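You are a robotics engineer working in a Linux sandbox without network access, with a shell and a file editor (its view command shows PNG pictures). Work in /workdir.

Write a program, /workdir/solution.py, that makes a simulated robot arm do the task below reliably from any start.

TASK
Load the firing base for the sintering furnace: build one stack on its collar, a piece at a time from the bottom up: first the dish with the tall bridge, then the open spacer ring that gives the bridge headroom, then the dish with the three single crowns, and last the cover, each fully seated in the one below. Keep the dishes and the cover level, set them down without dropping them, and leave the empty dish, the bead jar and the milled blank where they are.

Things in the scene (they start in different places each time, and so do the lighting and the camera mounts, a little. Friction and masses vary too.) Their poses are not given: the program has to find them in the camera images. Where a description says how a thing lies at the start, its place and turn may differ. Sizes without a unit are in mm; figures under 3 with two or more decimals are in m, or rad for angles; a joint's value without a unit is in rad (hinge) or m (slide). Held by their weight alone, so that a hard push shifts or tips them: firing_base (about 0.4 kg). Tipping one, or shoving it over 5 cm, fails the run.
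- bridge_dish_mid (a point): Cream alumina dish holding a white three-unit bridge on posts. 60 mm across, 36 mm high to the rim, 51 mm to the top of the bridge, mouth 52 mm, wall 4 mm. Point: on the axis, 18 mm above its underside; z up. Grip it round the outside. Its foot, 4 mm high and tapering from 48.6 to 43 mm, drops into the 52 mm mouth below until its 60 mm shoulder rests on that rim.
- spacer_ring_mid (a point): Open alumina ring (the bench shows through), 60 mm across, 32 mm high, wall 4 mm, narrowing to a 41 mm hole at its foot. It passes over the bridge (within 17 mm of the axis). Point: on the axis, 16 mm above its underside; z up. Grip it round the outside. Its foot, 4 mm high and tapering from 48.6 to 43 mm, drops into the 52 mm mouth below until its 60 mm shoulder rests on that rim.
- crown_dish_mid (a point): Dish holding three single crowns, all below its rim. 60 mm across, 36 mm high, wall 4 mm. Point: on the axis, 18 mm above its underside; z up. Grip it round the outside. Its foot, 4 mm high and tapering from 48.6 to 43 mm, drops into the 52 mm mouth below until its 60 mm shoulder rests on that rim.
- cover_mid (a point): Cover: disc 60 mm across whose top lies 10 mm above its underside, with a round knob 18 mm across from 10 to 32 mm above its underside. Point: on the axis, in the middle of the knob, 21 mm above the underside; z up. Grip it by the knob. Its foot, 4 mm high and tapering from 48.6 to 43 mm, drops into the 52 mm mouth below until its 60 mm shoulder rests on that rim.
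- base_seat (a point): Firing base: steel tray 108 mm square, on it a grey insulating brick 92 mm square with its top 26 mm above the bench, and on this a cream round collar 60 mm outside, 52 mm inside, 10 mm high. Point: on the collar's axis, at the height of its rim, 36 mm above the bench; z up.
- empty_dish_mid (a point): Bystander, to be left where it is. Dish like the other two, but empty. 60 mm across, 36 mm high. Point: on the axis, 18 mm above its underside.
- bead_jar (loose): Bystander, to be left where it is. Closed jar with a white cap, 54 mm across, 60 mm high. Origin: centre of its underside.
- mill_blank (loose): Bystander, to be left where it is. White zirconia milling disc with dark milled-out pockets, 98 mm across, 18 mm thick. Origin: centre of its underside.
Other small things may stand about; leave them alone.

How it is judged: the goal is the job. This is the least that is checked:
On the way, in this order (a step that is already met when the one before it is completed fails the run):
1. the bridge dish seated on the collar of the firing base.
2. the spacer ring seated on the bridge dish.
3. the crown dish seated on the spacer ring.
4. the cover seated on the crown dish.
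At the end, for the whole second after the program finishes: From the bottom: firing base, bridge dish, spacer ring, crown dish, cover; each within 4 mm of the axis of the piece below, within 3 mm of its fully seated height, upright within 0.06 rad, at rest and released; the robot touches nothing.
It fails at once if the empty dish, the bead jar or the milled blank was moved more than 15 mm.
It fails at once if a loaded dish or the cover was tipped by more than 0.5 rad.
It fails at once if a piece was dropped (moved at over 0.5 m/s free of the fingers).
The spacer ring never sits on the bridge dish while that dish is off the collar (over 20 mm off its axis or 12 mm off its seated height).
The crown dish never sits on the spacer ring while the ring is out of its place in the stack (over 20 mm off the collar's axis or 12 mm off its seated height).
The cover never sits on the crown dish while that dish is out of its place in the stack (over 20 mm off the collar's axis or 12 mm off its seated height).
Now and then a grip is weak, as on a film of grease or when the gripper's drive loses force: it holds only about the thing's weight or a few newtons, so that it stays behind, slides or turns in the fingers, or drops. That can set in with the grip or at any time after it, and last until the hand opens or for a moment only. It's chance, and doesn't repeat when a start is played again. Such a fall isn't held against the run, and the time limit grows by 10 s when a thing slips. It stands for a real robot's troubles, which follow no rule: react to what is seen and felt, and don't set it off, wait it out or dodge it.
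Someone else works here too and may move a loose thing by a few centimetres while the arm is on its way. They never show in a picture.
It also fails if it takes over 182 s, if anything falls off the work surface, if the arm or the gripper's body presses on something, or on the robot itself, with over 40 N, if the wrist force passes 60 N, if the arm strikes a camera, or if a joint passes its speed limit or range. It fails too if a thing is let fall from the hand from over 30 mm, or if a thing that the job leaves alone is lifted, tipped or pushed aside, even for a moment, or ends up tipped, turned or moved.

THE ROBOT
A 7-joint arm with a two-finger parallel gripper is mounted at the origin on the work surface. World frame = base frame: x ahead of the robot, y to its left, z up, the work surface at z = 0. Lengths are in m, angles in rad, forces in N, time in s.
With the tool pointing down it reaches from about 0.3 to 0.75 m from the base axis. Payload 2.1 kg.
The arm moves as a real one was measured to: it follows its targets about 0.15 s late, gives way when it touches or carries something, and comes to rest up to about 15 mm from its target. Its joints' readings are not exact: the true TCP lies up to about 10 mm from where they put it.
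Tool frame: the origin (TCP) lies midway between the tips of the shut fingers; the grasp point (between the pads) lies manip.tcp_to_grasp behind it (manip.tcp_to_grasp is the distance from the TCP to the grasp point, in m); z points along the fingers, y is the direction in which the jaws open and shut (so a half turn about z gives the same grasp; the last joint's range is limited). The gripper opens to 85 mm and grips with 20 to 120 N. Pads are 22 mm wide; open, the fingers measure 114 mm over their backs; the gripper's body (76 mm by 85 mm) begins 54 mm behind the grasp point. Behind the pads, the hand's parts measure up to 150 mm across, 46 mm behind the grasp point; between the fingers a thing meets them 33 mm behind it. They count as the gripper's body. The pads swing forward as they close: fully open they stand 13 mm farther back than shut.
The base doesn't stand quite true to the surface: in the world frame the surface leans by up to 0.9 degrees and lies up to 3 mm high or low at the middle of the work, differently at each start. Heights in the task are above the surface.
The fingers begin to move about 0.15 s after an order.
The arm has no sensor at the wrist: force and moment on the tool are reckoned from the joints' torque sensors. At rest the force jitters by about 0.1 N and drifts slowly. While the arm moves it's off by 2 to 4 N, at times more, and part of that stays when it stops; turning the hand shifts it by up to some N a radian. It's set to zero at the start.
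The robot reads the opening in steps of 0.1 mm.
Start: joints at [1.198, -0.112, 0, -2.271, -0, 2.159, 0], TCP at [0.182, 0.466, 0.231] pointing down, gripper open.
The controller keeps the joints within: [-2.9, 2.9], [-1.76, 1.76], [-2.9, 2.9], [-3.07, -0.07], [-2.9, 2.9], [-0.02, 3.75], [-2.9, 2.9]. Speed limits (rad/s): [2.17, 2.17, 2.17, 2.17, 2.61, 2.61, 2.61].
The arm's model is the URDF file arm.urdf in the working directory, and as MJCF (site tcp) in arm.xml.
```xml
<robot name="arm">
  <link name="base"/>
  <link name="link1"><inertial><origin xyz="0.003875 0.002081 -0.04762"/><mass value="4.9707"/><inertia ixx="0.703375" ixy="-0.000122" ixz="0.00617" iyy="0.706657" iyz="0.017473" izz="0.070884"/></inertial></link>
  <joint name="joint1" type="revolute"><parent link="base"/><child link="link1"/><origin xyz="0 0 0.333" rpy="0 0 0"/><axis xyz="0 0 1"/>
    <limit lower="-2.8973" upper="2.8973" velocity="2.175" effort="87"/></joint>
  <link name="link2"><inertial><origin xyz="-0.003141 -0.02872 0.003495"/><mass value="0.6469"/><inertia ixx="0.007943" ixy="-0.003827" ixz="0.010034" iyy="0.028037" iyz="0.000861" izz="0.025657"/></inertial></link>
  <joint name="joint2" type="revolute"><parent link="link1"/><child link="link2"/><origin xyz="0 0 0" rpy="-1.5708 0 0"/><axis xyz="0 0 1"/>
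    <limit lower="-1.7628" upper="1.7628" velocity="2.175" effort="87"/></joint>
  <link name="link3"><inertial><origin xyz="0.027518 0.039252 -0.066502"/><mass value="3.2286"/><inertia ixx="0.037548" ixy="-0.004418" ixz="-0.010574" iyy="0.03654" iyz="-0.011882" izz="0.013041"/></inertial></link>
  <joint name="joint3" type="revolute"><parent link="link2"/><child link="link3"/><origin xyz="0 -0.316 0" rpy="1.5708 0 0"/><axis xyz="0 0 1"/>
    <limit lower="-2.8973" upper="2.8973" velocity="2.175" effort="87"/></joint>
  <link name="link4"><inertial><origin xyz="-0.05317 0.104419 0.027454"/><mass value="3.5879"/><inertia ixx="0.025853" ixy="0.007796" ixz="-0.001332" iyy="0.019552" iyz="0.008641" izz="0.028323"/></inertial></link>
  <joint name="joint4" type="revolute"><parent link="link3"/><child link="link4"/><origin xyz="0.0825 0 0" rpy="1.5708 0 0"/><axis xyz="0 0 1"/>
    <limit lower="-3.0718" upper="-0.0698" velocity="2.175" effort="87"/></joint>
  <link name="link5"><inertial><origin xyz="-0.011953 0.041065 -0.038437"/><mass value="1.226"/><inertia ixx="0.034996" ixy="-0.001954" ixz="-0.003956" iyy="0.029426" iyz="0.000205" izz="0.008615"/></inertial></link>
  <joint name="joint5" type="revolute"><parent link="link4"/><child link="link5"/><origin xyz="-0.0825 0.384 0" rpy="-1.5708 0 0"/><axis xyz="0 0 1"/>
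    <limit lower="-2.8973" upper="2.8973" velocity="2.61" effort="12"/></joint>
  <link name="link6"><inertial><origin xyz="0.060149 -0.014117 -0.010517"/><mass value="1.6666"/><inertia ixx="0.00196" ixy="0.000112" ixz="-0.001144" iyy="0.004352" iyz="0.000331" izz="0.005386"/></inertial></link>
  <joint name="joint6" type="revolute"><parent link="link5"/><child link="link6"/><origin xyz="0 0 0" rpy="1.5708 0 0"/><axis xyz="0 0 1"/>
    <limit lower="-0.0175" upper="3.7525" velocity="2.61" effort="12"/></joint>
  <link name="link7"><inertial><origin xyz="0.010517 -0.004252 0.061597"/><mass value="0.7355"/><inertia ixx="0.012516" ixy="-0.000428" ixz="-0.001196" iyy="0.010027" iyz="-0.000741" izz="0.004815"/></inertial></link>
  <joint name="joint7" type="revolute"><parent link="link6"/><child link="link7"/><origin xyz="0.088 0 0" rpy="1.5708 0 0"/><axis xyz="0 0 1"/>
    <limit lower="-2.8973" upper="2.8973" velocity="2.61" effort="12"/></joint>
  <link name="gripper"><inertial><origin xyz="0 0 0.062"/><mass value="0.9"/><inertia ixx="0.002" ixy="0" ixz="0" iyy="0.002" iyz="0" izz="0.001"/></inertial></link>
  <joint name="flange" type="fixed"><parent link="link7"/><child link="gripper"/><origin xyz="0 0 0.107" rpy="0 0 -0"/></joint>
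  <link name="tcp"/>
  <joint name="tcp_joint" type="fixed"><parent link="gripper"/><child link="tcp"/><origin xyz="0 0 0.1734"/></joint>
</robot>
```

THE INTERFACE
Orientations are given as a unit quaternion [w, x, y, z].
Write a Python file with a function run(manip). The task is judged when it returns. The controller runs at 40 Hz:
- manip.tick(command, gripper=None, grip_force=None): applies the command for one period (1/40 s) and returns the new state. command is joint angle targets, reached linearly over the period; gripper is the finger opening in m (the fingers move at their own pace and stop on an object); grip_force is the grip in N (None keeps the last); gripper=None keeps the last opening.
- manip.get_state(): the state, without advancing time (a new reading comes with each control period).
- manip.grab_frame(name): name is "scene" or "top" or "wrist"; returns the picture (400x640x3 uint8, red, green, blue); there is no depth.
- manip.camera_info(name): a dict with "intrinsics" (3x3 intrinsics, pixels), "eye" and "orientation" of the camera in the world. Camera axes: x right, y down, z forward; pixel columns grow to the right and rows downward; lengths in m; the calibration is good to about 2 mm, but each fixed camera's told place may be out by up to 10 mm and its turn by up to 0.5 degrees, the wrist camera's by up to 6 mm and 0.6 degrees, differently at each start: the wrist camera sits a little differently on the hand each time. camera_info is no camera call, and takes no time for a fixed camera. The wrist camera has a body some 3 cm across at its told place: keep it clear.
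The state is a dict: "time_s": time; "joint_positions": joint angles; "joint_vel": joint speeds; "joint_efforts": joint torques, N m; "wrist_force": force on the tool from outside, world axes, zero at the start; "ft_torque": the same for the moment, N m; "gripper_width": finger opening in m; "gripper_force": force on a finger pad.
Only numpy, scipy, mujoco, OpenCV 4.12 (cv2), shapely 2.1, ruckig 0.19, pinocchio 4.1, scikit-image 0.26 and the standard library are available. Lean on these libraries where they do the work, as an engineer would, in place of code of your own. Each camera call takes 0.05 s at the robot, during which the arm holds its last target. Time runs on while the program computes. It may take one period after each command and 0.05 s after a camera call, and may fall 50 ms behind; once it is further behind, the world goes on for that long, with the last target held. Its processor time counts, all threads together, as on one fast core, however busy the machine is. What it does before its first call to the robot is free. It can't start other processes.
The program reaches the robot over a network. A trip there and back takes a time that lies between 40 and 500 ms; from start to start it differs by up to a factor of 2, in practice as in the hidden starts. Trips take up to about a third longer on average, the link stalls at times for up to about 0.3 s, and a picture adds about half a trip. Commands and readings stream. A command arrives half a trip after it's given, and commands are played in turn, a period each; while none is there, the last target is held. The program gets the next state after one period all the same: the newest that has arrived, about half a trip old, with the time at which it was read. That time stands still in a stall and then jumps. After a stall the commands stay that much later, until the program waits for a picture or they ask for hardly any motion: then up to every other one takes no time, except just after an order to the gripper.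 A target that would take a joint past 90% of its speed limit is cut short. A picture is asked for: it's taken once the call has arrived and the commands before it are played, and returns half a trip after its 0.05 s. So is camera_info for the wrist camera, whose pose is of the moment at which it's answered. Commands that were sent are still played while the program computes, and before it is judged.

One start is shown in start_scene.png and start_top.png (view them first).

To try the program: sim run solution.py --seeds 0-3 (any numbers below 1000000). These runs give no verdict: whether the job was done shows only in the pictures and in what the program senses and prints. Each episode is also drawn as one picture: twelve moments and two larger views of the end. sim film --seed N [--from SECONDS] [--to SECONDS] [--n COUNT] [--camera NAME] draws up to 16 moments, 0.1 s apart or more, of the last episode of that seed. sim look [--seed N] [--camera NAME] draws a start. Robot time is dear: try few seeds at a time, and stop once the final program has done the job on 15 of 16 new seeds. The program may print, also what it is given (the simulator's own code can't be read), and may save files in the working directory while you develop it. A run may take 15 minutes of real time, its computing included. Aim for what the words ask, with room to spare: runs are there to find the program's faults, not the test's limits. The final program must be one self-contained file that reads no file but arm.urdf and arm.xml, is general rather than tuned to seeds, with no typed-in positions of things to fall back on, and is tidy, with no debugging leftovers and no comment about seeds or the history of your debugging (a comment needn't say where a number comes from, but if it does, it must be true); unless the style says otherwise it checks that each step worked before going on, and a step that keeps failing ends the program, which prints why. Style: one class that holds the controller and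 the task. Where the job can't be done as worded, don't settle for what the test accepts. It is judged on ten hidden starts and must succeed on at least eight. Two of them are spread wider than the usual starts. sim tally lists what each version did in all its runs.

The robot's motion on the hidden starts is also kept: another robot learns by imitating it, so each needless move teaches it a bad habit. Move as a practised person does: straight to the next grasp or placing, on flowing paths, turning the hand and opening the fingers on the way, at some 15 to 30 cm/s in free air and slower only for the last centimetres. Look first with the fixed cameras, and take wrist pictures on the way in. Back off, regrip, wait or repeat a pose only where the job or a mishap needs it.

```bash
cd /workdir; ls -la; cat arm.xml; sim --help; nproc
```

View /workdir/start_scene.png

View /workdir/start_top.png

```text
total 632
drwxr-xr-x  3 agent agent   4096 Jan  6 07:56 .
drwxr-xr-x 23 root  root    4096 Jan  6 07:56 ..
-rw-r--r--  1 agent agent   3563 Jan  1  1970 arm.urdf
-rw-r--r--  1 agent agent   2534 Jan  1  1970 arm.xml
drwxr-xr-x  2 agent agent   4096 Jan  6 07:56 pics
-rw-r--r--  1 agent agent 316237 Jan  1  1970 start_scene.png
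-rw-r--r--  1 agent agent 304124 Jan  1  1970 start_top.png
<mujoco model="arm">
  <compiler angle="radian" eulerseq="XYZ"/>
  <worldbody>
    <body name="link1" pos="0 0 0.333" euler="0 0 0">
      <joint name="joint1" axis="0 0 1" range="-2.8973 2.8973" armature="0.178"/>
      <inertial pos="0.003875 0.002081 -0.04762" mass="4.9707" fullinertia="0.703375 0.706657 0.070884 -0.000122 0.00617 0.017473"/>
      <body name="link2" pos="0 0 0" euler="-1.5708 0 0">
        <joint name="joint2" axis="0 0 1" range="-1.7628 1.7628" armature="0.224"/>
        <inertial pos="-0.003141 -0.02872 0.003495" mass="0.6469" fullinertia="0.007943 0.028037 0.025657 -0.003827 0.010034 0.000861"/>
        <body name="link3" pos="0 -0.316 0" euler="1.5708 0 0">
          <joint name="joint3" axis="0 0 1" range="-2.8973 2.8973" armature="0.163"/>
          <inertial pos="0.027518 0.039252 -0.066502" mass="3.2286" fullinertia="0.037548 0.03654 0.013041 -0.004418 -0.010574 -0.011882"/>
          <body name="link4" pos="0.0825 0 0" euler="1.5708 0 0">
            <joint name="joint4" axis="0 0 1" range="-3.0718 -0.0698" armature="0.0147"/>
            <inertial pos="-0.05317 0.104419 0.027454" mass="3.5879" fullinertia="0.025853 0.019552 0.028323 0.007796 -0.001332 0.008641"/>
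            <body name="link5" pos="-0.0825 0.384 0" euler="-1.5708 0 0">
              <joint name="joint5" axis="0 0 1" range="-2.8973 2.8973" armature="0.0793"/>
              <inertial pos="-0.011953 0.041065 -0.038437" mass="1.226" fullinertia="0.034996 0.029426 0.008615 -0.001954 -0.003956 0.000205"/>
              <body name="link6" pos="0 0 0" euler="1.5708 0 0">
                <joint name="joint6" axis="0 0 1" range="-0.0175 3.7525" armature="0.0414"/>
                <inertial pos="0.060149 -0.014117 -0.010517" mass="1.6666" fullinertia="0.00196 0.004352 0.005386 0.000112 -0.001144 0.000331"/>
                <body name="link7" pos="0.088 0 0" euler="1.5708 0 0">
                  <joint name="joint7" axis="0 0 1" range="-2.8973 2.8973" armature="0.0268"/>
                  <inertial pos="0.010517 -0.004252 0.061597" mass="0.7355" fullinertia="0.012516 0.010027 0.004815 -0.000428 -0.001196 -0.000741"/>
                  <body name="gripper" pos="0 0 0.107" euler="0 0 -0">
                    <inertial pos="0 0 0.062" mass="0.9" diaginertia="0.002 0.002 0.001"/>
                    <site name="tcp" pos="0 0 0.1734"/>
                  </body>
                </body>
              </body>
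            </body>
          </body>
        </body>
      </body>
    </body>
  </worldbody>
</mujoco>usage: sim [-h] {run,look,film,tally} ...

positional arguments:
  {run,look,film,tally}

options:
  -h, --help            show this help message and exit
4
```

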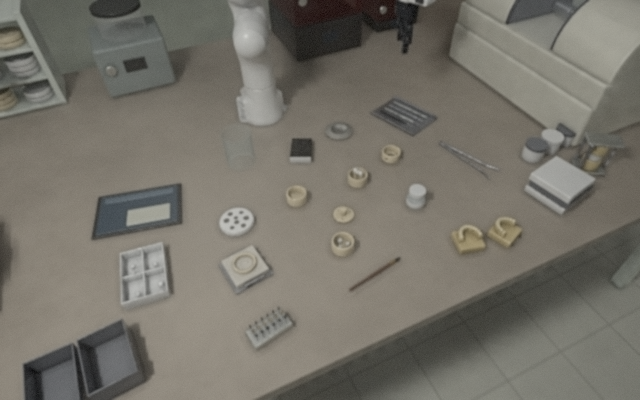

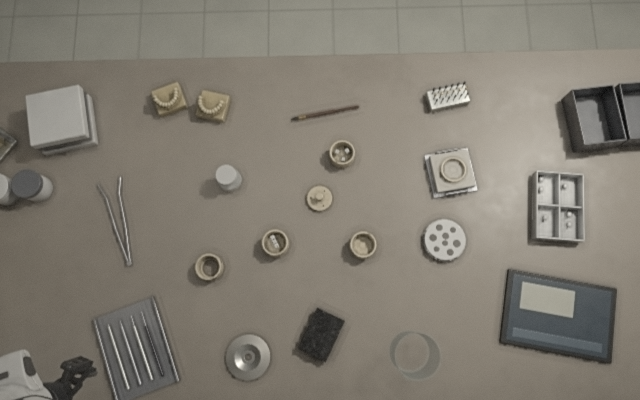

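```bash
cd /workdir; for c in run look film tally; do sim $c --help; done; ls pics; for s in 1 2 3; do sim look --seed $s --camera top; done; sim look --seed 1 --camera wrist; python -c "
import cv2
a=cv2.imread('start_top.png');cv2.imwrite('z.png',cv2.resize(a[120:300,180:500],None,fx=4,fy=4,interpolation=cv2.INTER_CUBIC))"
```

View /workdir/z.png

```text
usage: sim run [-h] [--seeds SEEDS] [--film] program

positional arguments:
  program

options:
  -h, --help     show this help message and exit
  --seeds SEEDS
  --film
usage: sim look [-h] [--seed SEED] [--camera CAMERA]

options:
  -h, --help       show this help message and exit
  --seed SEED
  --camera CAMERA
usage: sim film [-h] [--seed SEED] [--from START] [--to STOP] [--n N]
                [--camera CAMERA]

options:
  -h, --help       show this help message and exit
  --seed SEED
  --from START
  --to STOP
  --n N
  --camera CAMERA
usage: sim tally [-h] [program]

positional arguments:
  program

options:
  -h, --help  show this help message and exit
picture: /workdir/pics/look_1.png
picture: /workdir/pics/look_2.png
picture: /workdir/pics/look_3.png
picture: /workdir/pics/look_4.png
```

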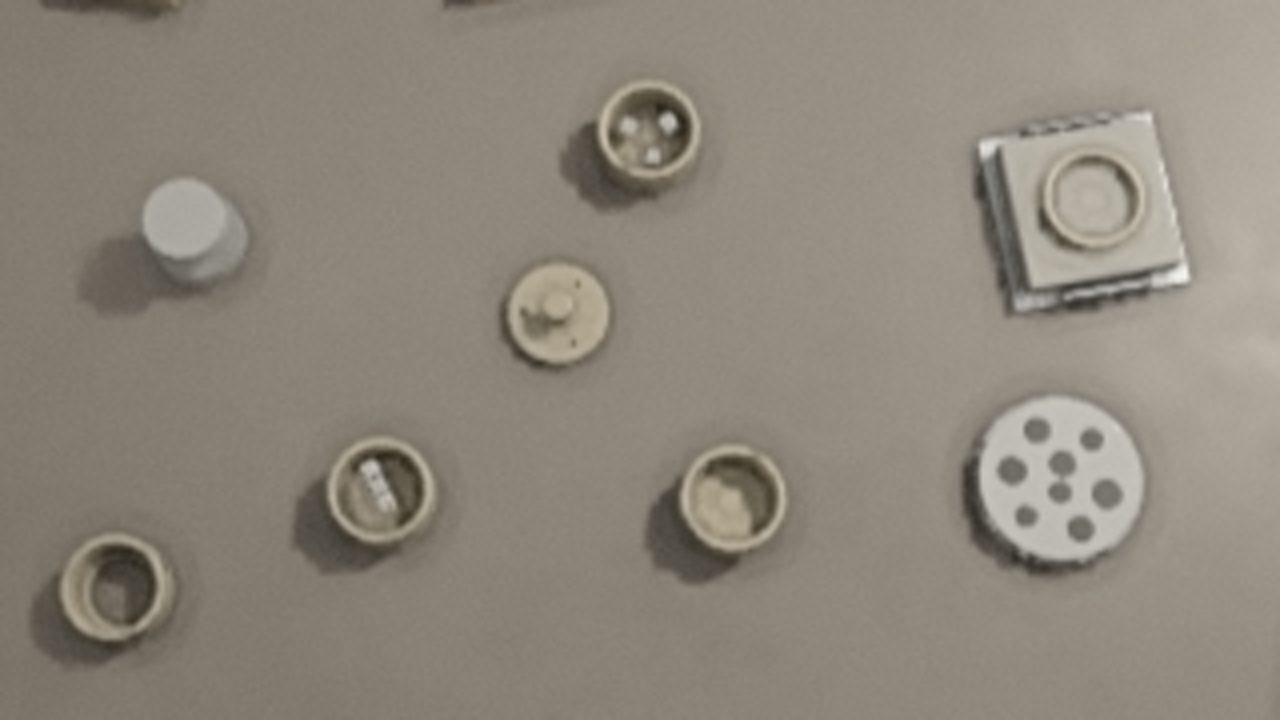

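```bash
cd /workdir; python -c "
import cv2,numpy as np
a=[cv2.imread(f'pics/look_{i}.png') for i in (1,2,3,4)];print([x.shape for x in a])
cv2.imwrite('z.png',np.vstack([np.hstack(a[:2]),np.hstack(a[2:])]))"
```

View /workdir/z.png

```text
[(400, 640, 3), (400, 640, 3), (400, 640, 3), (400, 640, 3)]
```

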